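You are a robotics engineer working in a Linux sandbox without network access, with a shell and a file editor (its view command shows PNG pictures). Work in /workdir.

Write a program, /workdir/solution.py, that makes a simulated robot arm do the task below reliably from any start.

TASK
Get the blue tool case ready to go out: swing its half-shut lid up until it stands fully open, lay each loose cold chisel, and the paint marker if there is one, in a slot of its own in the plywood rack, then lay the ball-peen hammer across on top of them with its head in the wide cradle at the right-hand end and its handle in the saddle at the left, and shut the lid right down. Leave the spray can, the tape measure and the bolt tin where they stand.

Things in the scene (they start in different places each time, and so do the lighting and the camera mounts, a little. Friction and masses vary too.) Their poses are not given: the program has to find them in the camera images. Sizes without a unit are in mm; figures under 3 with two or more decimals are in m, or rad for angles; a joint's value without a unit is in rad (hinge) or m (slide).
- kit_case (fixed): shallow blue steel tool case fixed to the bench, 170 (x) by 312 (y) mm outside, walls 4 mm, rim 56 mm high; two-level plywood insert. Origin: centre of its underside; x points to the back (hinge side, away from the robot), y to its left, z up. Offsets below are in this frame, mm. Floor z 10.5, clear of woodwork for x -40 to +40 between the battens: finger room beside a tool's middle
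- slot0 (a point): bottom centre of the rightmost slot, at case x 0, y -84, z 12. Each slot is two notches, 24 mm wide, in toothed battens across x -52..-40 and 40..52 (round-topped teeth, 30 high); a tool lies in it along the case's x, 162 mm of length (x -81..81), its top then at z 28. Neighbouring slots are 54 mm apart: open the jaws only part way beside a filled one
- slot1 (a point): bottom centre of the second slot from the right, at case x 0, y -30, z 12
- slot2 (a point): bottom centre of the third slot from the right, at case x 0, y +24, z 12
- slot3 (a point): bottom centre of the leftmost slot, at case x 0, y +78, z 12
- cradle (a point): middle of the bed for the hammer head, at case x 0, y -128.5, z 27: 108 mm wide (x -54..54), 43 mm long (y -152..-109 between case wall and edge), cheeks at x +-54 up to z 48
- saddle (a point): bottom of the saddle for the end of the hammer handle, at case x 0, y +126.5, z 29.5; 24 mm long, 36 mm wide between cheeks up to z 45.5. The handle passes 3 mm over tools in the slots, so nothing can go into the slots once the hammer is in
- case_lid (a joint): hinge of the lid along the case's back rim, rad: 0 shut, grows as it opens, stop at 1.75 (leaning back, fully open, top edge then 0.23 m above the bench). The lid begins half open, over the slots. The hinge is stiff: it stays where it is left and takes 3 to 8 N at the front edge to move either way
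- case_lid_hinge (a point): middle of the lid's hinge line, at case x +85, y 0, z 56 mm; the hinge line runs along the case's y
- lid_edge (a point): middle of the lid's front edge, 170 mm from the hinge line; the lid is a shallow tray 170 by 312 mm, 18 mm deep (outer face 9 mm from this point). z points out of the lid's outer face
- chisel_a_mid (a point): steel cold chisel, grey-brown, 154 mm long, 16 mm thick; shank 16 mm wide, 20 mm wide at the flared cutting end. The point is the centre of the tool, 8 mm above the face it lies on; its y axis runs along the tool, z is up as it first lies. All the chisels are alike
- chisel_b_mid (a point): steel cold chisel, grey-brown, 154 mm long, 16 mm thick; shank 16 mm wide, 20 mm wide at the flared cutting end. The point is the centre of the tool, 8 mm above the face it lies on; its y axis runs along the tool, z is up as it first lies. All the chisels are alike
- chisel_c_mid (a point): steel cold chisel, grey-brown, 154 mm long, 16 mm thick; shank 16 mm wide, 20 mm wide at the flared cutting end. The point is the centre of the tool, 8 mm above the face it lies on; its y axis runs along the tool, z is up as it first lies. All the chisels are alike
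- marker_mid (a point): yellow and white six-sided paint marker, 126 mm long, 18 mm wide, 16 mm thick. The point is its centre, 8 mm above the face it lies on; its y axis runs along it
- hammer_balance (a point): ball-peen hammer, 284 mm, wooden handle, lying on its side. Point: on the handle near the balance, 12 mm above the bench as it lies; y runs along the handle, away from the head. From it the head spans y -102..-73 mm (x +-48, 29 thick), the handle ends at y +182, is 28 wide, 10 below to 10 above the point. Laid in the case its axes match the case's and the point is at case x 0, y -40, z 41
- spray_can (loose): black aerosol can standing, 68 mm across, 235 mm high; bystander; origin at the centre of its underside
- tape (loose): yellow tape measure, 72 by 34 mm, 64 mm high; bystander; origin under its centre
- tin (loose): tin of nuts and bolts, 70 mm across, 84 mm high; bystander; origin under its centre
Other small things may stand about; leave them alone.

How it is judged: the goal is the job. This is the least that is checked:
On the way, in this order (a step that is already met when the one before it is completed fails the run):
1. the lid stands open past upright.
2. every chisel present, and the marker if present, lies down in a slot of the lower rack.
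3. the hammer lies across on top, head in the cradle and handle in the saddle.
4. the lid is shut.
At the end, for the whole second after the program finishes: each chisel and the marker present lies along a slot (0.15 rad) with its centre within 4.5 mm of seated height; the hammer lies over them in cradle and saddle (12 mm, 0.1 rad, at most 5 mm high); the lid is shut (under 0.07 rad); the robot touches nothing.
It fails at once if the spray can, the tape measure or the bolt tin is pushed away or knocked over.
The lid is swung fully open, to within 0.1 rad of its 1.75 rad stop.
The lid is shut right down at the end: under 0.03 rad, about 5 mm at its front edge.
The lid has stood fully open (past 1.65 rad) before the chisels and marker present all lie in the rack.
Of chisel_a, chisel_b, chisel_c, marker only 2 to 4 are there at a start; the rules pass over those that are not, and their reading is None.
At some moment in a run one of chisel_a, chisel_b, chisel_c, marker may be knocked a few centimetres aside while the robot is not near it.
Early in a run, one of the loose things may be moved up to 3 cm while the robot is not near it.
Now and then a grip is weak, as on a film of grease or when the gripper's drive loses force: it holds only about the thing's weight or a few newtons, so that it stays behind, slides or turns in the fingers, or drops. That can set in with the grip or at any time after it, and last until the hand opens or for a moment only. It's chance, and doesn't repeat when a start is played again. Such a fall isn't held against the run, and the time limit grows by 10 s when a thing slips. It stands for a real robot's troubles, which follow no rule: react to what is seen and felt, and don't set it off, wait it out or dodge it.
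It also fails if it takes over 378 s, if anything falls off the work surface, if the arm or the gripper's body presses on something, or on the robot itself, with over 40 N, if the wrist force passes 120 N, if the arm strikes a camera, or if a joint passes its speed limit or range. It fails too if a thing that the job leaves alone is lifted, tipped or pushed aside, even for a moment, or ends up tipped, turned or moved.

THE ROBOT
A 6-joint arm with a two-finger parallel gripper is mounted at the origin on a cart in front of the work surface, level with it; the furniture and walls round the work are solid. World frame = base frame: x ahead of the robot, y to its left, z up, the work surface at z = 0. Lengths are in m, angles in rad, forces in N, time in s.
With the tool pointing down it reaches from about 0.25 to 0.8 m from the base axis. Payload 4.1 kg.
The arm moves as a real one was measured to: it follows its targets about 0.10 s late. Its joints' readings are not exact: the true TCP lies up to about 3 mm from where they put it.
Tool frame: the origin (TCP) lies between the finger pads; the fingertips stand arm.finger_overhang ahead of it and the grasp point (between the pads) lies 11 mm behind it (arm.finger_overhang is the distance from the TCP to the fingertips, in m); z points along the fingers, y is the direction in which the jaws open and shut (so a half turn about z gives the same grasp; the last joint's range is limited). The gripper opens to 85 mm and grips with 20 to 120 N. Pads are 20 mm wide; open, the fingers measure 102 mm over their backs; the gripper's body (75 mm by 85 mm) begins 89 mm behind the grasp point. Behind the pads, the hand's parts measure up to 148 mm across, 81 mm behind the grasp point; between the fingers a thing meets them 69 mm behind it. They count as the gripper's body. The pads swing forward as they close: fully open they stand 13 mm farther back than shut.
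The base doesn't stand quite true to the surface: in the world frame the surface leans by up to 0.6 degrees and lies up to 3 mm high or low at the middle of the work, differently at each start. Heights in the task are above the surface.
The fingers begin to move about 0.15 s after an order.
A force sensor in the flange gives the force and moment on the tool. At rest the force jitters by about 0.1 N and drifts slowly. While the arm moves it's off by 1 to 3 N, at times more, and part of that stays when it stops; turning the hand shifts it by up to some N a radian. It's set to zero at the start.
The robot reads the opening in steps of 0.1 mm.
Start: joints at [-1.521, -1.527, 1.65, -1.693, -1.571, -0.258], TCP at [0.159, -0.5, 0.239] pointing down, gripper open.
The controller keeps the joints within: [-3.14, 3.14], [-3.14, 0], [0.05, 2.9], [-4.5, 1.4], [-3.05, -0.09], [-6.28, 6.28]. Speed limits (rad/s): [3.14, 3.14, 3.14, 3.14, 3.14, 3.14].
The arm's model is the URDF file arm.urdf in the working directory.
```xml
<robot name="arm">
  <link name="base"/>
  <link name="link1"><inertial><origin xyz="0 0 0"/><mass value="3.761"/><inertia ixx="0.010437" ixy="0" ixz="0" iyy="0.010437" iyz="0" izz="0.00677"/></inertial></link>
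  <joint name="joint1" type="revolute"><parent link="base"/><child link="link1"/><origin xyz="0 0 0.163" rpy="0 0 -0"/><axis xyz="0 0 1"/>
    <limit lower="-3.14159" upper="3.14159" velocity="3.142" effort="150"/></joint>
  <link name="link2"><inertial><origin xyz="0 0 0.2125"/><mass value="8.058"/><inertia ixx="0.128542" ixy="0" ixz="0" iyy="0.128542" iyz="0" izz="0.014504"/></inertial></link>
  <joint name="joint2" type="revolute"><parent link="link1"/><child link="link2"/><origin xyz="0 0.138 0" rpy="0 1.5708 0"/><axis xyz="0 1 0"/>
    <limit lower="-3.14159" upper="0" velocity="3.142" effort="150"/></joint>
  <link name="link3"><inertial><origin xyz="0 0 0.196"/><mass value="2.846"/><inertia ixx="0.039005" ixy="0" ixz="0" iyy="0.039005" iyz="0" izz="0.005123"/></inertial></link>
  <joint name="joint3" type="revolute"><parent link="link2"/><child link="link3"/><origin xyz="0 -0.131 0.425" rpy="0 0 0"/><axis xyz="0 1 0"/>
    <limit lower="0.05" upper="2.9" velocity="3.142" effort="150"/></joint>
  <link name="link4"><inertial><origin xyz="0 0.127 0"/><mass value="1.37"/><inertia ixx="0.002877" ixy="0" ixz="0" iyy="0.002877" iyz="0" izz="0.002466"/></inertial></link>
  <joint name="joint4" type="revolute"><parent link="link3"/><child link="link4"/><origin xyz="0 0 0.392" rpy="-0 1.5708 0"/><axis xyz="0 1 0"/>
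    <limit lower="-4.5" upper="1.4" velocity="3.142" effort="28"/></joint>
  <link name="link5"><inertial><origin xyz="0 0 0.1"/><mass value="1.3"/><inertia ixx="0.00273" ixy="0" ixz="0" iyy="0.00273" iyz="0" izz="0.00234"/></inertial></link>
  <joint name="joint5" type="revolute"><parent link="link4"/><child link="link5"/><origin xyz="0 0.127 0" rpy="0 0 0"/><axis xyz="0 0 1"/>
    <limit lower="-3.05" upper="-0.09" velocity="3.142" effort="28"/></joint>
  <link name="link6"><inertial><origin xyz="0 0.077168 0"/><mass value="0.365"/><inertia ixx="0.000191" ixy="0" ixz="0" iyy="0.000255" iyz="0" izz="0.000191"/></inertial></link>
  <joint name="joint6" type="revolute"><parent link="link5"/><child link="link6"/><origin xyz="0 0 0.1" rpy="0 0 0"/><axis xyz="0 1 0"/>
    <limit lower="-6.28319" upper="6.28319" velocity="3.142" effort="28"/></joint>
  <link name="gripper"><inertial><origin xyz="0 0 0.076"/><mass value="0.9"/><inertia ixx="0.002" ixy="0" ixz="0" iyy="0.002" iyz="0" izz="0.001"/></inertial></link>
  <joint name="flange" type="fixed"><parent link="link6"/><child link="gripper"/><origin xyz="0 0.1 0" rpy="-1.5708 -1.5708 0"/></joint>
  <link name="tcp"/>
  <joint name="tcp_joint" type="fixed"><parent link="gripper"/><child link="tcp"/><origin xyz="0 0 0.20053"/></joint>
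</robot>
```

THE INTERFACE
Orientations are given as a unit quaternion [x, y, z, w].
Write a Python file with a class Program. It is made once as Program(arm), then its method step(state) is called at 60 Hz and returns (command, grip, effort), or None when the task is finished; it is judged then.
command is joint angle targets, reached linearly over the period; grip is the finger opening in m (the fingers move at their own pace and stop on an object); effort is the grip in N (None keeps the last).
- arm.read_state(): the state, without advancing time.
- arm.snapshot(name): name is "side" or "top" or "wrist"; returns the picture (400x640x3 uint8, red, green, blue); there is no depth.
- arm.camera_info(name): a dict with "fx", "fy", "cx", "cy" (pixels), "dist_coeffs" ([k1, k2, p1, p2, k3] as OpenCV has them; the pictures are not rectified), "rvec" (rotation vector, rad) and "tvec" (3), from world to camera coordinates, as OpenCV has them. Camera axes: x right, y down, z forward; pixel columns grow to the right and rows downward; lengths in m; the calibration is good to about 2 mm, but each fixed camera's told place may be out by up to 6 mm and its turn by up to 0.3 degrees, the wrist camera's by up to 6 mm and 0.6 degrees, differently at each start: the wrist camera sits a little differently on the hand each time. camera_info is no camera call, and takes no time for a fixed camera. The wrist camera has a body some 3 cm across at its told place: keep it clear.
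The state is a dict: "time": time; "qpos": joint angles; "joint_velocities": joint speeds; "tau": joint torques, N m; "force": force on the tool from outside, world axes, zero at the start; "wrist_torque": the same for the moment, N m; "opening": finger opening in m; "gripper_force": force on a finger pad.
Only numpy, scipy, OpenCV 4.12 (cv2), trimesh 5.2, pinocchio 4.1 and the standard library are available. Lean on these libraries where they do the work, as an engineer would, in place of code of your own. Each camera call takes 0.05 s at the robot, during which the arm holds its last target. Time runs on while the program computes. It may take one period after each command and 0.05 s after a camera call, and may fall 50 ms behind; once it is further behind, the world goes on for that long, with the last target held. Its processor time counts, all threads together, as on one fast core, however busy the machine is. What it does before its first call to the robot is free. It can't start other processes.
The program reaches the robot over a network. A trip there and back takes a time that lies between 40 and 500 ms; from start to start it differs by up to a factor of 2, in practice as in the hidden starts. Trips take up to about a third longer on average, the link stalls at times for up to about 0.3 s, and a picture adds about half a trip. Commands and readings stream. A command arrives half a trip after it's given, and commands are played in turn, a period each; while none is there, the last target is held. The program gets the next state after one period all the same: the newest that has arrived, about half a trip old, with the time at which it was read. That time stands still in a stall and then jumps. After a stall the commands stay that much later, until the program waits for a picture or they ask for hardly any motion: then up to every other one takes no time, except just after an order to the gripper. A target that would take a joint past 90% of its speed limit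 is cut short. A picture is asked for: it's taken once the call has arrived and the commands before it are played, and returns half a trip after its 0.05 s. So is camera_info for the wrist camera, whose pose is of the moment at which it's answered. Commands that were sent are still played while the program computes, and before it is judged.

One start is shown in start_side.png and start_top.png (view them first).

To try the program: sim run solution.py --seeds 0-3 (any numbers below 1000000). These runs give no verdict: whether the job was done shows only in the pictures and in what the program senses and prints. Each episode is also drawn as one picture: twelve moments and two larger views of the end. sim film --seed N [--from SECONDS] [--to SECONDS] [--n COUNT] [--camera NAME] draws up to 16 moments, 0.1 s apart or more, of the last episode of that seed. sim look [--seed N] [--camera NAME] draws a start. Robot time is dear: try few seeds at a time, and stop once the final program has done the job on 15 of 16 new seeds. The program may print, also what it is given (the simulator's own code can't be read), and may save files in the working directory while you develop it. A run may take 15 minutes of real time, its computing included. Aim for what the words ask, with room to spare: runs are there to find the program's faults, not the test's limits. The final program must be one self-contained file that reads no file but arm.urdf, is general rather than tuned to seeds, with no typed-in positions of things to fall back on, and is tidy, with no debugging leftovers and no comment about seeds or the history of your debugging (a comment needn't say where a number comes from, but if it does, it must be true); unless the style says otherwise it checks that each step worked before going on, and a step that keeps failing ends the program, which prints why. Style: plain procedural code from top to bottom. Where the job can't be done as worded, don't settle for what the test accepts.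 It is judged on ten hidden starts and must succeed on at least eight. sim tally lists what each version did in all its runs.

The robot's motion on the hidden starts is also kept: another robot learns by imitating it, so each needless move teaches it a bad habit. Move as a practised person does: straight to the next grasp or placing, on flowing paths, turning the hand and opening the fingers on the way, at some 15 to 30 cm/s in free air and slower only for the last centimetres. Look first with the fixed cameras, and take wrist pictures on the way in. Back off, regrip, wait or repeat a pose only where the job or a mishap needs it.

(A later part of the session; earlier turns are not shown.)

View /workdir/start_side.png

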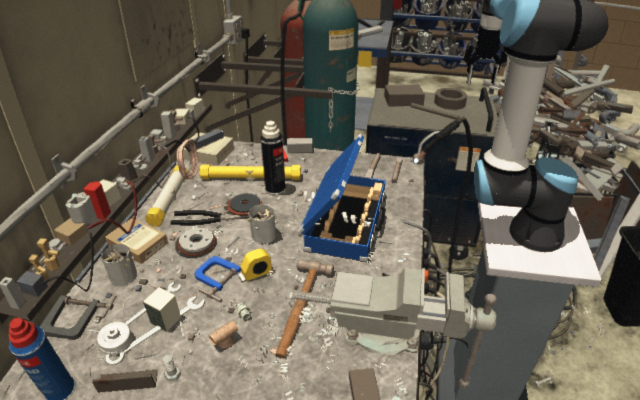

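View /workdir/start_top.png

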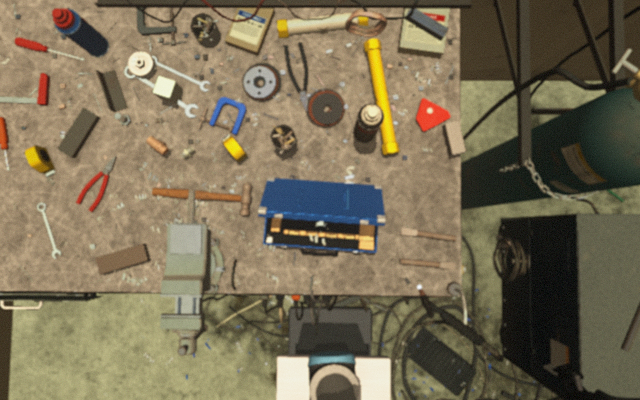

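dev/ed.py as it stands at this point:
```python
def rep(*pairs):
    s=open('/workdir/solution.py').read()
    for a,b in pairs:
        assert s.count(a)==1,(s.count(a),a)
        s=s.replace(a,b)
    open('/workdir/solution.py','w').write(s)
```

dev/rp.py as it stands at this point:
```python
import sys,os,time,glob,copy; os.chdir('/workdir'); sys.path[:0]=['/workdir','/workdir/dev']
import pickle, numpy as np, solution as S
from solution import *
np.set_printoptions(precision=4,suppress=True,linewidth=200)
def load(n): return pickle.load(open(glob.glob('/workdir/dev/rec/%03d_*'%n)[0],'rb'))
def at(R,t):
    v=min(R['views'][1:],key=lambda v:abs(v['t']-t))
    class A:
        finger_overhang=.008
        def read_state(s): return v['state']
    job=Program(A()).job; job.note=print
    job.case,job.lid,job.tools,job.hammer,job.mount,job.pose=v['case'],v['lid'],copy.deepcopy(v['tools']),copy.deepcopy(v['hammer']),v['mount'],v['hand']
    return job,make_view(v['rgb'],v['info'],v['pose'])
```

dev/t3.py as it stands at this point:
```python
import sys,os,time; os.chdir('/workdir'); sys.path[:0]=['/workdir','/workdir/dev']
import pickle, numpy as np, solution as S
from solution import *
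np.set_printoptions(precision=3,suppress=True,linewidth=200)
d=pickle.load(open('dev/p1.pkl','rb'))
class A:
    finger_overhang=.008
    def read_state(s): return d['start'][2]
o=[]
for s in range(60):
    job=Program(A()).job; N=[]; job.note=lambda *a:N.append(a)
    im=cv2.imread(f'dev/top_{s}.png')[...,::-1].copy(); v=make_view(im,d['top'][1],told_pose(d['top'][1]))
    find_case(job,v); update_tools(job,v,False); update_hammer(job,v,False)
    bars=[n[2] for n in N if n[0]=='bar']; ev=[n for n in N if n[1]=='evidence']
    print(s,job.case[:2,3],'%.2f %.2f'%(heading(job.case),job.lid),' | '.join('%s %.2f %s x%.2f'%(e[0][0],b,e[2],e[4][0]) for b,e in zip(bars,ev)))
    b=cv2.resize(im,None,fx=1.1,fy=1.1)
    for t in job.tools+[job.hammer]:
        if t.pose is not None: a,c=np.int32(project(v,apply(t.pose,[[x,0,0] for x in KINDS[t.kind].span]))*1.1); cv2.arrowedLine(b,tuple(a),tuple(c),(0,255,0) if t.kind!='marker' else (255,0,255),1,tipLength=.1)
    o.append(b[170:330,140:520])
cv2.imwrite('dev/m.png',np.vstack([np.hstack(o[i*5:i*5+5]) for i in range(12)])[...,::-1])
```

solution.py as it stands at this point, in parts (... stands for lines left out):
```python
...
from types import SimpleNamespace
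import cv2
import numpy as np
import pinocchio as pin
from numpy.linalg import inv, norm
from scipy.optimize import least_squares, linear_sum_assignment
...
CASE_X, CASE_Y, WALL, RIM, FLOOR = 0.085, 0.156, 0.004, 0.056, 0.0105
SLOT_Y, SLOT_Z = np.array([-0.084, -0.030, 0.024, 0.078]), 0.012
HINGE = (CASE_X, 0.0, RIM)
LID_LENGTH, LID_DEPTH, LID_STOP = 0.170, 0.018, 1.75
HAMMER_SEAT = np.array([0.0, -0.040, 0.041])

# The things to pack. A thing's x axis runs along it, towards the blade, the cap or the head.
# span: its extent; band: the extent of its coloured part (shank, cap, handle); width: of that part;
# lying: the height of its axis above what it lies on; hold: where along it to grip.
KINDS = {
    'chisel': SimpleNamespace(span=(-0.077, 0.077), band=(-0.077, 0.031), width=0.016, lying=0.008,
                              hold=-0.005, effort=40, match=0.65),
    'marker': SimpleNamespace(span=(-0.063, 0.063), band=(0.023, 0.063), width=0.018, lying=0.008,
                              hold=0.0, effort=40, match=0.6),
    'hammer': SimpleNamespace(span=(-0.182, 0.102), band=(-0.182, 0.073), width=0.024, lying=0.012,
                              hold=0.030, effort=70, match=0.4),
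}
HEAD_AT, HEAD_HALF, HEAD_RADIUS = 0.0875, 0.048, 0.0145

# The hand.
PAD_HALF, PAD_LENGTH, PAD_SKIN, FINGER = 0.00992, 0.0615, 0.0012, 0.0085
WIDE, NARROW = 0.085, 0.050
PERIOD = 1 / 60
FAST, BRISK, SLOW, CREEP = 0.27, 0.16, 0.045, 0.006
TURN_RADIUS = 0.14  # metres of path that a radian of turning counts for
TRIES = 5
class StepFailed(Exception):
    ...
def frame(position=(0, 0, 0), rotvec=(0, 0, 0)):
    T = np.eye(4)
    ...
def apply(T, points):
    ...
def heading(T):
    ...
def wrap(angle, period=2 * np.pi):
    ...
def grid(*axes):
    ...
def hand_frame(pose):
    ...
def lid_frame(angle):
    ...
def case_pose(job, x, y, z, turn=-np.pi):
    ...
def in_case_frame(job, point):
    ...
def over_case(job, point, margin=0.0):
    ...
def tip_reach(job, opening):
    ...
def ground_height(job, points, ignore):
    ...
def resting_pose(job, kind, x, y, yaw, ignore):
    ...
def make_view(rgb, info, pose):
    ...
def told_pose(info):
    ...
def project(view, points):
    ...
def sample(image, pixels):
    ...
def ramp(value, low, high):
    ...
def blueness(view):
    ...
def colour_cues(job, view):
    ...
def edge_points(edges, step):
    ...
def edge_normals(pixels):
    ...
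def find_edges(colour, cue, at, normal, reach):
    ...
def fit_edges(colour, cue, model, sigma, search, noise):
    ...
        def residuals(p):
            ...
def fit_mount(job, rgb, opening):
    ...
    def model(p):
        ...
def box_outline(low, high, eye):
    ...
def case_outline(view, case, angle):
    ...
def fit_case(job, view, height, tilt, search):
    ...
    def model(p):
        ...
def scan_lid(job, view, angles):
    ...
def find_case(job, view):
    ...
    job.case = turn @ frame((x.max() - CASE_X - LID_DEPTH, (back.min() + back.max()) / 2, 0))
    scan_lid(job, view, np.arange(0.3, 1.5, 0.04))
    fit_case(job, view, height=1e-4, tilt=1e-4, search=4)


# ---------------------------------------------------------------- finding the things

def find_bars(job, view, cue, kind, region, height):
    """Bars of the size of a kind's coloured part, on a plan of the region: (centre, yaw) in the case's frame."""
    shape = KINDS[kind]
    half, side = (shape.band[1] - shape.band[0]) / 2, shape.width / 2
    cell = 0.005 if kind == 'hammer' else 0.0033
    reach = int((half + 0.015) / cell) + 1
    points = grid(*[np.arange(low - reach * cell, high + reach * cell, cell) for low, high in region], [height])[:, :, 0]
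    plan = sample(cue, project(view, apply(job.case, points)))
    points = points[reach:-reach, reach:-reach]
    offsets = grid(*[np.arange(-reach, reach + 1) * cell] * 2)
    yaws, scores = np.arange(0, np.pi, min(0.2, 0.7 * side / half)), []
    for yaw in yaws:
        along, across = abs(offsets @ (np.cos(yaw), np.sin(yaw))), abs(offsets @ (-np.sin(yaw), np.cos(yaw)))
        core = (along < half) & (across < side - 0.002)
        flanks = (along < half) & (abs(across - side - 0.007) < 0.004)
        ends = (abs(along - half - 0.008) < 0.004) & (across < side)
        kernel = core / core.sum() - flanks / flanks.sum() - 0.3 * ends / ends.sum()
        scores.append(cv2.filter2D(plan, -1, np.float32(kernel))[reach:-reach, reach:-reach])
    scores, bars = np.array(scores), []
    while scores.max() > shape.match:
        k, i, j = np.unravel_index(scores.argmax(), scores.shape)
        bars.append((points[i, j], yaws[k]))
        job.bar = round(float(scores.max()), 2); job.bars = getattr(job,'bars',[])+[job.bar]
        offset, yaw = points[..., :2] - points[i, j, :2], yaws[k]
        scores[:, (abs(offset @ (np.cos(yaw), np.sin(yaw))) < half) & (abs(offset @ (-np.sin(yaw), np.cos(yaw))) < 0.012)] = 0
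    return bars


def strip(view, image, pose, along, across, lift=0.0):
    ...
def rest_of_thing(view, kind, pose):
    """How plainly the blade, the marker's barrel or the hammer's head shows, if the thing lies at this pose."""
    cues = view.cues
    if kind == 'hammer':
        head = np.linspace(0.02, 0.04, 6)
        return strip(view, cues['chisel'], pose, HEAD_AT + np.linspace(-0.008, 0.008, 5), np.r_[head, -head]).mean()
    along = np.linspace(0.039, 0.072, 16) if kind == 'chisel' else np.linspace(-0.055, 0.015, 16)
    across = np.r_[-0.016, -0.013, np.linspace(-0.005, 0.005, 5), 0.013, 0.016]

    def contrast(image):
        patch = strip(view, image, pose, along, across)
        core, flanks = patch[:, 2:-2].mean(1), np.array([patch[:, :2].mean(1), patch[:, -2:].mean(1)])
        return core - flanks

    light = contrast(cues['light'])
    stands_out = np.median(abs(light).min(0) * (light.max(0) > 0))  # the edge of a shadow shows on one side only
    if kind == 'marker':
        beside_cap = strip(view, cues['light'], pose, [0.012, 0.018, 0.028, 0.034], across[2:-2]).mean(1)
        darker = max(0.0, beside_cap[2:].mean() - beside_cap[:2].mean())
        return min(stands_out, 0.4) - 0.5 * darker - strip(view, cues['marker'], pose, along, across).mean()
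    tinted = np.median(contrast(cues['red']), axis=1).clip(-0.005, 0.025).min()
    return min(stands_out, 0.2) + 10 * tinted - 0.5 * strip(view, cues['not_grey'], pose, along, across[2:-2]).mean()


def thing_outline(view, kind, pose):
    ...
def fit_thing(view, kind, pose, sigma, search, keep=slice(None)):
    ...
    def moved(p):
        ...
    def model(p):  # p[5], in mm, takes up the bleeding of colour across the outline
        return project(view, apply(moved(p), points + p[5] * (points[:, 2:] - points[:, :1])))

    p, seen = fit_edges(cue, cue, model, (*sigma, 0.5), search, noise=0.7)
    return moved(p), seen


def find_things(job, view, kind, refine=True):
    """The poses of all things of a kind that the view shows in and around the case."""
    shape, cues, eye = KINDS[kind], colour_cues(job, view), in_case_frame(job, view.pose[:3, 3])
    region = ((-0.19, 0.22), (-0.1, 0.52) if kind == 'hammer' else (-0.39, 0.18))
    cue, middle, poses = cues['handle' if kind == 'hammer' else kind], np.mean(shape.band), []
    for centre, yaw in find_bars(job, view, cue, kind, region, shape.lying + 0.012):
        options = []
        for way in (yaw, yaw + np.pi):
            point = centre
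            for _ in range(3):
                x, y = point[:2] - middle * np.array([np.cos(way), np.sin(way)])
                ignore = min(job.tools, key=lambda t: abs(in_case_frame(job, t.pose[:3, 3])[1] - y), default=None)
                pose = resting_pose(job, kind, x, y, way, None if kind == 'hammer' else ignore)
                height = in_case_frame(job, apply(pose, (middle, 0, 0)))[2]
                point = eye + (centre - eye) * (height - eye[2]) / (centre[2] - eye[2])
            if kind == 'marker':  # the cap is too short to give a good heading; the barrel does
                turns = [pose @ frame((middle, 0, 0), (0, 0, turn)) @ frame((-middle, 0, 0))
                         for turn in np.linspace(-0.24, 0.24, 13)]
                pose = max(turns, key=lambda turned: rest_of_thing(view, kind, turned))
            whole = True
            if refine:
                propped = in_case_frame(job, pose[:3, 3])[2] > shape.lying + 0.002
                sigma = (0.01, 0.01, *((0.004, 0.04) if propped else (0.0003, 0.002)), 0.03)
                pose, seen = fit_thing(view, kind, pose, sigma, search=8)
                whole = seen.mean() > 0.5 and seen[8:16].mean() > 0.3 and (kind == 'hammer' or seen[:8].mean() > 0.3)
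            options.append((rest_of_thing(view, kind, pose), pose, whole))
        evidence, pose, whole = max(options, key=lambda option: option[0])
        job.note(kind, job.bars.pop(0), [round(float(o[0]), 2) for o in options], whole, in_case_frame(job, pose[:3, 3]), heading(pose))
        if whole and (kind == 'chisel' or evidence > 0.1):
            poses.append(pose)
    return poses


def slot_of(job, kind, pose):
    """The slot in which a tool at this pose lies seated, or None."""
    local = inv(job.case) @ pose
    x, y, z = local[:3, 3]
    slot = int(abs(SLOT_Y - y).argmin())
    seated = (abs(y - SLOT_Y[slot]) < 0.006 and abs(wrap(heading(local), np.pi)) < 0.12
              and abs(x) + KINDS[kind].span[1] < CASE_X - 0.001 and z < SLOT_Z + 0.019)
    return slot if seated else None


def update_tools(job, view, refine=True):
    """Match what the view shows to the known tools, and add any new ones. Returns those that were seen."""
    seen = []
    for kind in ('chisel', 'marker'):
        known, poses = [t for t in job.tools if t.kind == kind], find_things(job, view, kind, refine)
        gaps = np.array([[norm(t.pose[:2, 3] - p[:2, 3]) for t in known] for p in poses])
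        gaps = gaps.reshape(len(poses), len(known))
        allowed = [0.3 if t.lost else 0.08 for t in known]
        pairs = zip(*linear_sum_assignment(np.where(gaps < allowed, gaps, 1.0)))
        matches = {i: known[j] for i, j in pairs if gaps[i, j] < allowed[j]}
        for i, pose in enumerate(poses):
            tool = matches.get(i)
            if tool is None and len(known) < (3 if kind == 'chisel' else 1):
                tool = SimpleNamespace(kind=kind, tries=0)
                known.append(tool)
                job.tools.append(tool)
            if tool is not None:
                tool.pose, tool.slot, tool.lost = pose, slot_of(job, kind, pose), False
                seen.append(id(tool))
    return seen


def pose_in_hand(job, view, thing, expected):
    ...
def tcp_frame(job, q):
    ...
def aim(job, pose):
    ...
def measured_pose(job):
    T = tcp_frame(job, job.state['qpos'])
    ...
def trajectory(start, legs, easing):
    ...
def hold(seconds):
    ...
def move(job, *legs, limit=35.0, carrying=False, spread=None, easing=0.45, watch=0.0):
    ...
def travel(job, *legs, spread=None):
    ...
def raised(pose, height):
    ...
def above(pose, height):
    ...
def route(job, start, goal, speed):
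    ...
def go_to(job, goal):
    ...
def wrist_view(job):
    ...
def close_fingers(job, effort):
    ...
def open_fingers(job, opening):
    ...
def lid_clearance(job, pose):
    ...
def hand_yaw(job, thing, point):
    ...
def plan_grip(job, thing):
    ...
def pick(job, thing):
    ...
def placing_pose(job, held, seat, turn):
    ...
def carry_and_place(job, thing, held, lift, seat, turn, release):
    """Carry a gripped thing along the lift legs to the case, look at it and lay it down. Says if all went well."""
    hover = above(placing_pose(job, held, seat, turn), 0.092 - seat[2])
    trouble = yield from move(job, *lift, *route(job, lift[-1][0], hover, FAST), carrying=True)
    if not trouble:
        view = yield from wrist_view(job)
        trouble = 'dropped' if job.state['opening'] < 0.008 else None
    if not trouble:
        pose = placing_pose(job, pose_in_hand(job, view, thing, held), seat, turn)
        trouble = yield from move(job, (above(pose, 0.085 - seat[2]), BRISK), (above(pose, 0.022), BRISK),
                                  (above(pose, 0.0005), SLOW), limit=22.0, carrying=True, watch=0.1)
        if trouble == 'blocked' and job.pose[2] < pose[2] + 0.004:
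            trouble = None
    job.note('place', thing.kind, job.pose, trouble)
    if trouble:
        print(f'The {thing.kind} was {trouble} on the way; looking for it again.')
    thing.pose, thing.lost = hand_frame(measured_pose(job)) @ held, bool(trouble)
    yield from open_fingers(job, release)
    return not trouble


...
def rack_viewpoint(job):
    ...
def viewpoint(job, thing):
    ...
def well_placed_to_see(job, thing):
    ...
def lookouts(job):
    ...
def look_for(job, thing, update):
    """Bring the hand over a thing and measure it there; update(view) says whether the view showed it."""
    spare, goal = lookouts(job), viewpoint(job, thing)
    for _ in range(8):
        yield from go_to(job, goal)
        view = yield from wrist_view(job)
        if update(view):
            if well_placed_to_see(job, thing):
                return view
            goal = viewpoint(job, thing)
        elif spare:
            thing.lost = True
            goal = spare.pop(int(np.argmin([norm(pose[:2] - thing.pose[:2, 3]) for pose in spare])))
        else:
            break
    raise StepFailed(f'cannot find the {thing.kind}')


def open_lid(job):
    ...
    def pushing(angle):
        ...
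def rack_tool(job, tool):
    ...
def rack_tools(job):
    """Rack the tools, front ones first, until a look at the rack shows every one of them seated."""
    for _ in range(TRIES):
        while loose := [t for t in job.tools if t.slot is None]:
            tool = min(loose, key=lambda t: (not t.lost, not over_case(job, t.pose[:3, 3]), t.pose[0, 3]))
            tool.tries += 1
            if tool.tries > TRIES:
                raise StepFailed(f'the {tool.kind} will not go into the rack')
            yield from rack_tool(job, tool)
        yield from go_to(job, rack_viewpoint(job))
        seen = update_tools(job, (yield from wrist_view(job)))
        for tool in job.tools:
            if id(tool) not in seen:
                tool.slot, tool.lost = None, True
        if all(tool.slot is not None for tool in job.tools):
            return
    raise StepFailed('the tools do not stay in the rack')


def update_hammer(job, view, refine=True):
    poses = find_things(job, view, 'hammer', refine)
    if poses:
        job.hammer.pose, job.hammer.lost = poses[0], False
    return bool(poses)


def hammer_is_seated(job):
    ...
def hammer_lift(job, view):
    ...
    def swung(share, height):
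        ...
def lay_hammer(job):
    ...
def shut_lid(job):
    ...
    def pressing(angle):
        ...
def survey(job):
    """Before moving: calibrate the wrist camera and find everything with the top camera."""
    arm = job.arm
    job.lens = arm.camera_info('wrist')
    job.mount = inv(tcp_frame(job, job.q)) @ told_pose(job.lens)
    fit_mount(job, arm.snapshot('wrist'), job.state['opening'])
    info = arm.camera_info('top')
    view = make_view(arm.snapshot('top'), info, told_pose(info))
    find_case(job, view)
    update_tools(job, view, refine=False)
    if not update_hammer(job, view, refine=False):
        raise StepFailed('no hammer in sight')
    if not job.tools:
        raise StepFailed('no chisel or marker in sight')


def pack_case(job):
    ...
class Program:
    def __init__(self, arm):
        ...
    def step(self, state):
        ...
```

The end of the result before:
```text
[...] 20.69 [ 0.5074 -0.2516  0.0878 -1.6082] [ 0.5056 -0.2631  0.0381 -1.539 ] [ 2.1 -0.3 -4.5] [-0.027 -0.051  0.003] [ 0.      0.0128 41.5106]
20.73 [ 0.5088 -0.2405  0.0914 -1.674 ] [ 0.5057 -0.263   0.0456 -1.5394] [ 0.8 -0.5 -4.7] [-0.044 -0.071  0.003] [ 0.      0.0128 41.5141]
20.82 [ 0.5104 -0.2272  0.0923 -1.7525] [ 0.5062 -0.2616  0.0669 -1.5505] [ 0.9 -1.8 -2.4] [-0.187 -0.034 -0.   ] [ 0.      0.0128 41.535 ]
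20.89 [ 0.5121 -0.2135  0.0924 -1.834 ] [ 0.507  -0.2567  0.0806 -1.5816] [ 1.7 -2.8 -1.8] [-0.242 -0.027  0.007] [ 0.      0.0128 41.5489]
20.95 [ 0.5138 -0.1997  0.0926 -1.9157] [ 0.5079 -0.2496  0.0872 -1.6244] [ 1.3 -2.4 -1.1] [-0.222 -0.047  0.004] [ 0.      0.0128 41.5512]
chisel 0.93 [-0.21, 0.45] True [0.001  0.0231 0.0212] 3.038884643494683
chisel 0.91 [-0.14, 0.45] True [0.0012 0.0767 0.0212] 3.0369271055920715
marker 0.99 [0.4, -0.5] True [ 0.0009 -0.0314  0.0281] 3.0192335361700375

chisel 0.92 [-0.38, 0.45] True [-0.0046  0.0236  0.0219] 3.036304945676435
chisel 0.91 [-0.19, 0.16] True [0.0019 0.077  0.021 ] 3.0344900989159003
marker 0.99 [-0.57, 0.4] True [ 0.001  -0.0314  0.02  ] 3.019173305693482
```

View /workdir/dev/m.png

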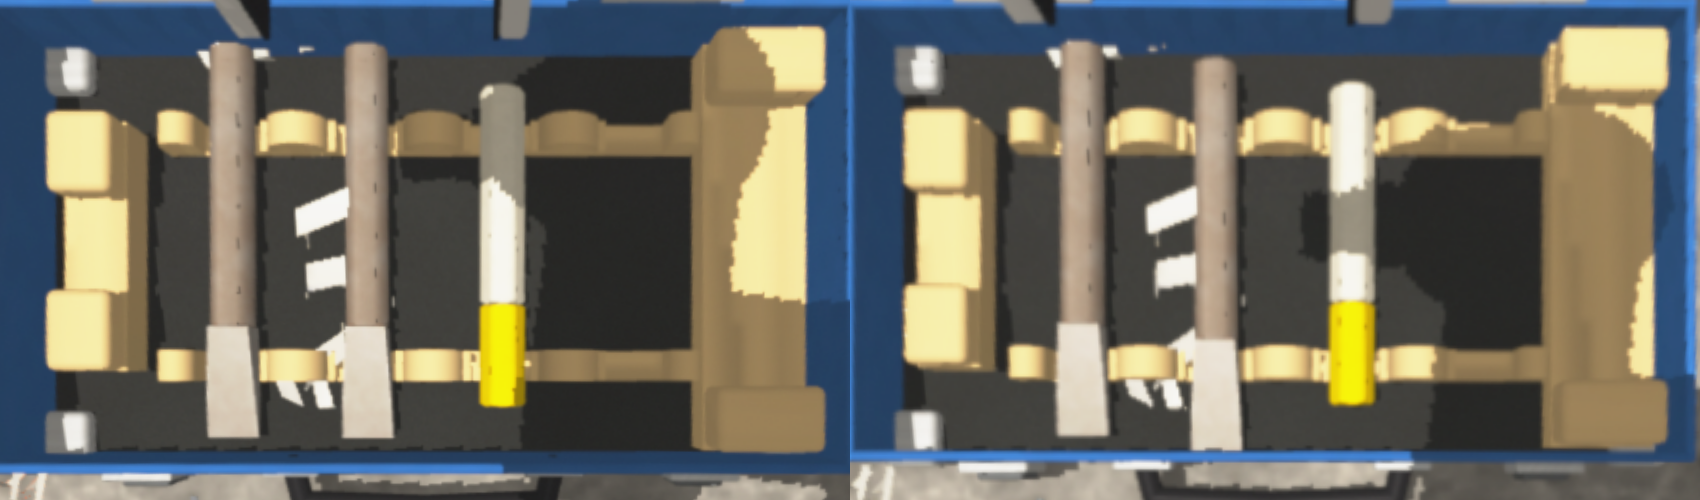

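```bash
cd /workdir/dev; python3 - <<'E'
from ed import rep
s=open('../solution.py').read()
a=s.index("def find_things("); b=s.index("def slot_of(")
rep((s[a:b],'''def settle(job, view, kind, pose):
    """Slide a pose along the line of sight to its coloured part until it rests on what is under it."""
    middle, eye = np.mean(KINDS[kind].band), in_case_frame(job, view.pose[:3, 3])
    local = inv(job.case) @ pose
    point, yaw = apply(local, (middle, 0, 0)), heading(local)
    itself = min(job.tools, key=lambda t: norm(t.pose[:2, 3] - pose[:2, 3]), default=None)
    for _ in range(2):
        x, y = point[:2] - middle * np.array([np.cos(yaw), np.sin(yaw)])
        pose = resting_pose(job, kind, x, y, yaw, None if kind == 'hammer' else itself)
        height = in_case_frame(job, apply(pose, (middle, 0, 0)))[2]
        point = eye + (point - eye) * (height - eye[2]) / (point[2] - eye[2])
    return pose


def orient(view, kind, pose):
    """Of the poses that put the coloured part on the same bar, the one that best explains the rest of the thing."""
    middle = np.mean(KINDS[kind].band)
    turns = np.linspace(-0.24, 0.24, 9) if kind == 'marker' else [0.0]  # the cap is too short to give a heading
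    slides = np.arange(-0.09, 0.091, 0.006) if kind == 'hammer' else [0.0]  # the handle may be partly out of view
    poses = [pose @ frame((middle, 0, 0), (0, 0, way + turn)) @ frame((slide - middle, 0, 0))
             for way in (0, np.pi) for turn in turns for slide in slides]
    evidence = [rest_of_thing(view, kind, pose) for pose in poses]
    global EV; EV = [round(float(e), 2) for e in np.reshape(evidence, (2, -1)).max(1)]
    return poses[np.argmax(evidence)], max(evidence)


def measure(job, view, kind, pose):
    """Fit a lying thing's outline. Also says whether enough of it, ends included, was seen to trust the fit."""
    propped = in_case_frame(job, pose[:3, 3])[2] > KINDS[kind].lying + 0.002
    sigma = (0.01, 0.01, *((0.004, 0.04) if propped else (0.0003, 0.002)), 0.03)
    pose, seen = fit_thing(view, kind, pose, sigma, search=8)
    return pose, seen[8:16].mean() > 0.3 and seen.mean() > 0.4 and (kind == 'hammer' or seen[:8].mean() > 0.3)


def find_things(job, view, kind, close_up):
    """The poses of all things of a kind that the view shows in and around the case."""
    shape, cues, poses = KINDS[kind], colour_cues(job, view), []
    region = ((-0.19, 0.22), (-0.15, 0.55) if kind == 'hammer' else (-0.39, 0.18))
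    for centre, yaw in find_bars(job, view, cues['handle' if kind == 'hammer' else kind], kind, region):
        pose, whole = job.case @ frame(centre, (0, 0, yaw)) @ frame((-np.mean(shape.band), 0, 0)), True
        if close_up and kind == 'chisel':
            pose, _ = fit_thing(view, kind, pose, (0.01, 0.01, 0.01, 0.02, 0.1), search=8)
        pose, evidence = orient(view, kind, pose)
        pose = settle(job, view, kind, pose)
        if close_up:
            pose, whole = measure(job, view, kind, pose)
        if close_up and kind != 'chisel':
            pose, whole = measure(job, view, kind, settle(job, view, kind, pose))
        job.note(kind, job.bars.pop(0), EV, whole, in_case_frame(job, pose[:3, 3]), round(heading(pose), 3))
        if whole and evidence > shape.evidence:
            poses.append(pose)
            if kind != 'chisel':
                break
    job.bars = []
    return poses


'''),
("def find_bars(job, view, cue, kind, region, height):","def find_bars(job, view, cue, kind, region):"),
("half, side = (shape.band[1] - shape.band[0]) / 2, shape.width / 2","half, side = min((shape.band[1] - shape.band[0]) / 2, 0.08), shape.width / 2"),
("for low, high in region], [height])[:, :, 0]","for low, high in region], [0.02])[:, :, 0]"),
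("kernel = core / core.sum() - flanks / flanks.sum() - 0.3 * ends / ends.sum()","kernel = core / core.sum() - flanks / flanks.sum() - 0.3 * (kind != 'hammer') * ends / ends.sum()"),
("""        return strip(view, cues['chisel'], pose, HEAD_AT + np.linspace(-0.008, 0.008, 5), np.r_[head, -head]).mean()
""","""        steel = strip(view, cues['chisel'], pose, HEAD_AT + np.linspace(-0.012, 0.012, 7), np.r_[head, -head]).mean()
        return steel * strip(view, cues['handle'], pose, np.linspace(0.02, 0.07, 11), [-0.003, 0.003]).mean()
"""),
("effort=40, match=0.65","effort=40, match=0.65, evidence=-0.1"),
("effort=40, match=0.6)","effort=40, match=0.6, evidence=0.08)"),
("effort=70, match=0.4","effort=70, match=0.5, evidence=0.25"),
("def update_tools(job, view, refine=True):","def update_tools(job, view, close_up=True):"),
("find_things(job, view, kind, refine)\n        gaps","find_things(job, view, kind, close_up)\n        gaps"),
("def update_hammer(job, view, refine=True):\n    poses = find_things(job, view, 'hammer', refine)","def update_hammer(job, view, close_up=True):\n    poses = find_things(job, view, 'hammer', close_up)"),
("update_tools(job, view, refine=False)","update_tools(job, view, close_up=False)"),
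("update_hammer(job, view, refine=False)","update_hammer(job, view, close_up=False)"),
("""        seen = update_tools(job, (yield from wrist_view(job)))
""","""        view = yield from wrist_view(job)
        fit_case(job, view, height=0.0005, tilt=0.001, search=2)
        seen = update_tools(job, view)
"""),
("< CASE_X - 0.001 and","< CASE_X - 0.0015 and"),
("""    yield from open_fingers(job, release)
    return not trouble""","""    if trouble != 'dropped':
        yield from open_fingers(job, release)
    return not trouble"""))
E
python3 -c "
from rp import *
R=load(2)
for t in (9.3,18,27.9,45.4,53.9,56):
    job,v=at(R,t); t0=time.time(); update_tools(job,v); print(time.time()-t0)
for t in (48,49.6,51.3,53.9):
    job,v=at(R,t); t0=time.time(); update_hammer(job,v); print(time.time()-t0)
"
sed -i "s/bars=\[n\[2\].*/ev=N/; s/' | '.join(.*/' | '.join('%s %.2f %s x%.2f'%(e[0][0],e[1],e[2],e[4][0]) for e in ev))/" t3.py; python3 t3.py | awk 'NR<=60' | cut -c1-250
```

```text
chisel 0.96 [0.11, 0.3] True [ 0.1557 -0.2628  0.0082] -1.376
chisel 0.78 [0.07, 0.18] False [ 0.0041 -0.2926  0.008 ] -1.544
marker 0.96 [-0.11, 0.4] True [-0.079  -0.2833  0.008 ] -1.8
0.21733784675598145
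chisel 0.96 [0.05, 0.39] True [ 0.1558 -0.2631  0.0081] -1.379
chisel 0.91 [-0.08, 0.37] True [ 0.0011 -0.2722  0.0081] -1.539
0.16989922523498535
chisel 0.93 [-0.05, 0.35] True [ 0.1563 -0.2642  0.0082] -1.379
0.14497089385986328
chisel 0.93 [-0.45, 0.45] True [0.001  0.0231 0.0213] 3.039
chisel 0.91 [0.2, 0.45] True [0.0012 0.0767 0.0214] 3.037
marker 0.99 [0.4, -0.54] True [ 0.0006 -0.0312  0.0203] 3.026
0.19086003303527832
chisel 0.92 [-0.54, 0.44] True [-0.0046  0.0236  0.022 ] 3.036
chisel 0.91 [-0.38, 0.15] True [0.0019 0.077  0.0211] 3.035
marker 0.99 [-0.54, 0.4] True [ 0.001  -0.0312  0.0201] 3.024
0.19876360893249512
marker 0.93 [-0.53, 0.4] True [-0.0022 -0.0328  0.0223] 3.031
0.156724214553833
hammer 0.59 [0.0, 0.42] True [0.0366 0.3657 0.012 ] -1.483
0.09243965148925781
0.050574541091918945
hammer 0.58 [0.0, 0.35] True [0.0367 0.3659 0.012 ] -1.483
0.0970757007598877
0.05313825607299805
0 [0.534 0.003] -0.11 1.03 c 0.96 [-0.02, 0.32] x0.16 | c 0.94 [-0.42, 0.28] x0.00 | m 0.86 [-0.11, 0.4] x-0.08 | h 0.75 [0.21, 0.51] x0.04
1 [0.544 0.055] 0.02 0.99 c 0.95 [0.0, 0.3] x0.14 | m 0.86 [-0.12, 0.4] x-0.11 | h 0.80 [0.0, 0.44] x0.10
2 [0.548 0.033] 0.04 0.80 c 0.97 [-0.01, 0.27] x0.12 | m 0.85 [-0.07, 0.4] x-0.12 | h 0.71 [0.12, 0.5] x0.09
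3 [0.561 0.022] 0.11 0.78 c 0.94 [0.03, 0.17] x-0.14 | c 0.93 [0.25, -0.2] x0.09 | m 0.85 [-0.13, 0.4] x-0.06 | h 0.78 [0.25, 0.8] x0.12
4 [0.53  0.059] -0.00 0.97 c 0.95 [0.02, 0.23] x0.05 | c 0.91 [0.02, 0.08] x-0.11 | m 0.83 [-0.08, 0.36] x-0.03 | h 0.68 [0.14, 0.08] x0.04 | h 0.60 [0.1, 0.83] x0.04
5 [0.531 0.028] 0.00 0.98 c 0.95 [0.15, 0.06] x-0.02 | c 0.95 [0.01, 0.23] x0.14 | m 0.78 [-0.16, 0.29] x-0.09 | h 0.67 [0.06, 0.39] x0.07
6 [0.549 0.019] 0.09 0.87 c 0.95 [-0.25, 0.31] x-0.05 | c 0.95 [-0.01, 0.21] x-0.14 | m 0.77 [-0.15, 0.38] x0.10 | h 0.74 [0.0, 0.4] x0.10
7 [0.545 0.044] -0.09 1.03 c 0.95 [-0.11, 0.31] x0.00 | c 0.94 [-0.27, 0.18] x0.10 | c 0.89 [0.27, -0.08] x-0.07 | m 0.87 [-0.08, 0.4] x0.18 | h 0.88 [0.09, 0.87] x0.06
8 [0.538 0.024] -0.04 0.92 c 0.94 [0.04, 0.12] x-0.09 | c 0.93 [0.04, -0.23] x0.15 | h 0.74 [0.02, 0.76] x0.06
9 [ 0.55  -0.004] 0.08 0.87 c 0.96 [0.02, 0.29] x0.09 | c 0.95 [-0.38, 0.07] x-0.06 | h 0.78 [0.16, 0.82] x0.11
10 [0.546 0.069] -0.06 1.08 c 0.93 [0.01, 0.23] x0.16 | m 0.79 [0.2, 0.4] x0.08 | h 0.65 [0.03, 0.72] x0.05
11 [0.511 0.045] -0.10 0.97 c 0.96 [-0.02, 0.29] x0.08 | c 0.92 [0.01, 0.26] x0.17 | m 0.90 [-0.21, 0.4] x0.01 | h 0.75 [0.19, 0.76] x0.06
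12 [0.531 0.065] -0.09 0.85 c 0.93 [0.0, 0.21] x0.17 | m 0.81 [0.21, 0.4] x0.08 | h 0.85 [0.0, 0.66] x0.08
13 [0.56  0.003] 0.07 0.75 c 0.94 [-0.0, 0.27] x0.11 | m 0.83 [-0.08, 0.4] x-0.12 | h 0.76 [0.23, 0.64] x0.11
14 [0.535 0.02 ] 0.12 1.00 c 0.98 [0.27, -0.02] x0.02 | c 0.96 [0.02, 0.28] x0.10 | m 0.88 [-0.1, 0.39] x-0.15 | h 0.75 [0.11, 0.76] x0.08
15 [0.533 0.03 ] 0.10 0.79 c 0.95 [-0.02, 0.21] x0.03 | c 0.94 [-0.12, 0.26] x-0.05 | c 0.91 [0.09, 0.07] x-0.13 | h 0.70 [0.06, 0.78] x0.12
16 [0.555 0.026] -0.10 1.02 c 0.95 [-0.06, 0.27] x0.08 | c 0.87 [0.2, -0.11] x-0.09 | h 0.80 [0.0, 0.6] x0.04
17 [0.567 0.   ] -0.06 0.86 c 0.95 [-0.48, 0.27] x0.05 | c 0.95 [0.2, -0.16] x0.13 | m 0.85 [-0.14, 0.4] x-0.02 | h 0.71 [0.01, 0.69] x0.04
18 [0.525 0.021] 0.04 0.86 c 0.93 [-0.17, 0.25] x-0.02 | c 0.92 [0.26, -0.12] x0.05 | c 0.92 [0.01, 0.18] x-0.11 | m 0.87 [-0.13, 0.4] x0.13 | h 0.74 [0.23, 0.52] x0.11
19 [0.558 0.062] -0.04 1.05 c 0.96 [0.25, -0.21] x-0.02 | m 0.83 [0.2, 0.4] x0.05 | h 0.64 [0.13, 0.29] x0.05
20 [0.522 0.066] 0.01 0.79 c 0.95 [0.03, 0.17] x0.16 | c 0.88 [-0.02, 0.26] x0.00 | c 0.86 [0.12, -0.09] x-0.07 | m 0.69 [-0.01, 0.32] x0.08 | h 0.74 [0.01, 0.42] x0.09
21 [0.523 0.042] -0.08 0.97 c 0.97 [-0.0, 0.29] x-0.11 | c 0.96 [0.01, 0.28] x0.15 | c 0.94 [0.23, -0.51] x0.05 | m 0.84 [-0.1, 0.4] x-0.02 | h 0.66 [0.03, 0.78] x0.06
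22 [0.543 0.028] -0.08 0.96 c 0.94 [0.15, 0.15] x0.05 | m 0.86 [-0.09, 0.38] x0.12 | h 0.74 [0.11, 0.61] x0.03
23 [0.546 0.068] 0.05 0.87 c 0.97 [-0.03, 0.29] x0.12 | m 0.86 [-0.14, 0.38] x-0.04 | h 0.79 [0.19, 0.83] x0.12
24 [0.541 0.013] -0.00 0.93 c 0.96 [0.21, -0.43] x0.14 | c 0.94 [0.02, 0.3] x-0.01 | c 0.93 [-0.32, 0.15] x0.05 | m 0.82 [-0.08, 0.31] x-0.10 | h 0.78 [0.08, 0.78] x0.10
25 [0.549 0.039] -0.06 0.79 c 0.89 [0.29, -0.04] x0.05 | c 0.87 [0.06, 0.25] x0.13 | h 0.75 [0.02, 0.78] x0.07
26 [0.542 0.05 ] 0.11 0.80 c 0.97 [-0.02, 0.31] x0.09 | c 0.95 [-0.01, 0.28] x-0.06 | c 0.93 [0.1, -0.22] x-0.15 | m 0.84 [0.08, 0.4] x0.01 | h 0.76 [0.0, 0.57] x0.09
27 [0.539 0.06 ] -0.10 1.03 c 0.96 [-0.15, 0.16] x0.09 | c 0.94 [0.02, 0.26] x0.01 | c 0.93 [0.22, -0.41] x0.17 | h 0.77 [0.0, 0.56] x0.06
28 [0.553 0.066] -0.09 0.79 c 0.95 [0.26, -0.02] x0.15 | c 0.94 [0.02, 0.22] x-0.00 | m 0.85 [-0.11, 0.4] x-0.09 | h 0.78 [0.14, 0.81] x0.05
29 [0.513 0.018] -0.03 1.00 c 0.96 [-0.1, 0.24] x0.07 | c 0.95 [0.3, -0.32] x-0.01 | c 0.94 [0.0, 0.12] x0.14 | h 0.78 [0.14, 0.83] x0.08
30 [0.534 0.047] -0.09 0.94 c 0.95 [-0.05, 0.22] x0.18 | c 0.94 [-0.01, 0.19] x0.09 | c 0.93 [0.11, -0.32] x0.01 | m 0.82 [-0.11, 0.39] x-0.08 | h 0.68 [0.11, 0.85] x0.07
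31 [0.558 0.016] -0.01 0.99 c 0.97 [-0.48, 0.2] x0.03 | c 0.91 [0.01, 0.1] x-0.13 | m 0.87 [-0.13, 0.4] x-0.04 | h 0.85 [0.08, 0.61] x0.08
32 [0.535 0.05 ] 0.09 0.80 c 0.95 [-0.01, 0.29] x0.02 | c 0.94 [0.29, -0.06] x-0.14 | m 0.81 [-0.04, 0.33] x-0.05 | h 0.77 [0.03, 0.63] x0.11
33 [0.514 0.021] -0.05 0.96 c 0.96 [0.01, 0.26] x0.07 | m 0.81 [0.05, 0.36] x-0.01 | h 0.70 [0.0, 0.28] x0.05
34 [0.531 0.049] 0.07 0.90 c 0.95 [0.21, -0.04] x0.14 | c 0.93 [-0.01, 0.26] x0.06 | h 0.62 [0.05, 0.44] x0.13
35 [0.525 0.031] 0.11 0.81 c 0.91 [-0.17, 0.2] x-0.04 | m 0.80 [-0.14, 0.4] x0.11 | h 0.68 [0.06, 0.58] x0.12
36 [0.513 0.029] 0.09 0.84 c 0.95 [0.0, 0.3] x-0.04 | c 0.94 [0.21, -0.16] x0.12 | h 0.74 [0.06, 0.76] x0.11
37 [0.527 0.028] -0.08 1.05 c 0.95 [0.04, 0.23] x0.15 | c 0.94 [-0.02, 0.18] x-0.09 | m 0.85 [-0.12, 0.4] x-0.01 | h 0.76 [0.16, 0.71] x0.06
38 [0.52 0.01] 0.04 1.11 c 0.96 [-0.33, 0.21] x0.05 | c 0.95 [0.21, 0.01] x-0.13 | c 0.93 [-0.06, 0.24] x-0.04 | h 0.75 [0.04, 0.83] x0.10
39 [ 0.535 -0.006] 0.02 1.07 c 0.98 [0.01, 0.23] x0.16 | c 0.96 [-0.1, 0.18] x-0.10 | h 0.74 [0.14, 0.58] x0.09
40 [0.535 0.018] -0.10 1.10 c 0.97 [0.27, -0.06] x0.14 | c 0.95 [0.0, 0.21] x-0.10 | h 0.69 [0.09, 0.69] x0.05
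41 [0.537 0.044] 0.08 1.06 c 0.92 [0.04, 0.11] x-0.15 | c 0.92 [0.05, 0.17] x0.01 | c 0.91 [0.22, -0.18] x-0.07 | m 0.72 [-0.09, 0.4] x0.08 | h 0.77 [0.05, 0.84] x0.08
42 [0.529 0.035] 0.02 0.81 c 0.94 [0.0, 0.31] x-0.12 | c 0.93 [-0.14, 0.33] x0.03 | c 0.93 [0.27, 0.01] x-0.05 | m 0.82 [-0.15, 0.4] x0.10 | h 0.72 [0.02, 0.66] x0.07
43 [0.53  0.031] 0.04 1.02 c 0.96 [0.01, 0.24] x0.15 | c 0.94 [0.15, -0.02] x-0.10 | c 0.92 [-0.02, 0.15] x0.06 | m 0.84 [-0.08, 0.4] x-0.01 | h 0.75 [0.02, 0.75] x0.11
44 [0.554 0.017] 0.07 0.78 c 0.93 [-0.13, 0.3] x0.02 | c 0.93 [0.0, 0.28] x0.10 | m 0.86 [-0.12, 0.4] x-0.14 | h 0.75 [0.15, 0.85] x0.07
45 [0.528 0.036] 0.09 0.93 c 0.93 [0.0, 0.29] x-0.13 | c 0.91 [0.22, -0.29] x-0.05 | m 0.90 [-0.13, 0.4] x0.11 | h 0.78 [0.01, 0.65] x0.10
46 [0.538 0.013] 0.02 0.91 c 0.96 [0.24, 0.0] x0.07 | c 0.96 [0.03, 0.29] x0.15 | m 0.84 [-0.09, 0.39] x-0.02 | h 0.77 [0.04, 0.89] x0.09
47 [0.53 0.01] 0.01 0.81 c 0.95 [-0.17, 0.28] x0.07 | c 0.94 [-0.03, 0.23] x0.15 | m 0.94 [-0.15, 0.4] x-0.01 | h 0.76 [0.15, 0.82] x0.09
48 [0.52  0.033] 0.07 0.98 c 0.94 [-0.0, 0.2] x-0.04 | m 0.86 [-0.1, 0.4] x0.04 | h 0.79 [0.0, 0.32] x0.11
49 [0.531 0.008] -0.12 0.94 c 0.95 [-0.1, 0.15] x-0.08 | c 0.93 [0.34, -0.47] x0.16 | m 0.87 [-0.13, 0.4] x0.00 | h 0.69 [0.0, 0.32] x0.06
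50 [0.522 0.02 ] -0.12 0.82 c 0.97 [0.27, 0.11] x0.17 | c 0.94 [0.05, 0.24] x-0.08 | c 0.94 [-0.22, 0.2] x0.08 | m 0.89 [-0.1, 0.4] x0.01 | h 0.76 [0.0, 0.47] x0.05
51 [0.567 0.05 ] -0.11 0.77 c 0.97 [0.0, 0.15] x-0.10 | c 0.97 [0.03, 0.37] x-0.01 | m 0.87 [0.06, 0.4] x0.06 | h 0.77 [0.01, 0.3] x0.04
52 [0.541 0.04 ] -0.10 0.93 c 0.97 [0.06, 0.12] x-0.07 | c 0.97 [0.02, 0.33] x0.15 | c 0.94 [0.21, -0.23] x0.07 | h 0.71 [0.26, 0.36] x0.02
53 [ 0.525 -0.007] -0.01 1.03 c 0.97 [-0.34, 0.37] x-0.01 | c 0.96 [0.18, -0.38] x-0.09 | m 0.87 [-0.16, 0.4] x0.15 | h 0.76 [0.15, 0.53] x0.10
54 [ 0.544 -0.01 ] 0.00 0.99 c 0.94 [-0.18, 0.25] x-0.11 | m 0.81 [-0.12, 0.4] x0.04 | h 0.68 [0.15, 0.62] x0.08
55 [0.524 0.052] 0.04 0.91 c 0.98 [-0.03, 0.24] x-0.10 | c 0.96 [0.31, -0.0] x-0.02 | c 0.94 [-0.01, 0.23] x0.14 | m 0.88 [-0.13, 0.4] x0.07 | h 0.79 [0.04, 0.65] x0.10
56 [0.553 0.057] -0.08 0.86 c 0.93 [-0.04, 0.15] x0.06 | c 0.92 [0.02, 0.31] x-0.02 | m 0.87 [-0.07, 0.4] x0.14 | h 0.74 [0.19, 0.47] x0.03
57 [0.502 0.023] 0.03 0.84 c 0.96 [0.04, 0.3] x0.06 | c 0.94 [-0.01, 0.33] x0.14 | c 0.94 [0.33, -0.0] x-0.02 | m 0.86 [-0.14, 0.4] x-0.11 | h 0.80 [0.24, 0.83] x0.13
58 [0.559 0.051] 0.06 1.03 c 0.92 [-0.01, 0.32] x-0.06 | m 0.81 [-0.09, 0.4] x0.09 | h 0.71 [0.0, 0.29] x0.10
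59 [0.525 0.061] -0.00 0.82 c 0.96 [-0.01, 0.23] x0.13 | c 0.91 [0.13, -0.01] x-0.11 | m 0.86 [-0.1, 0.4] x-0.02 | h 0.74 [0.0, 0.74] x0.07
```

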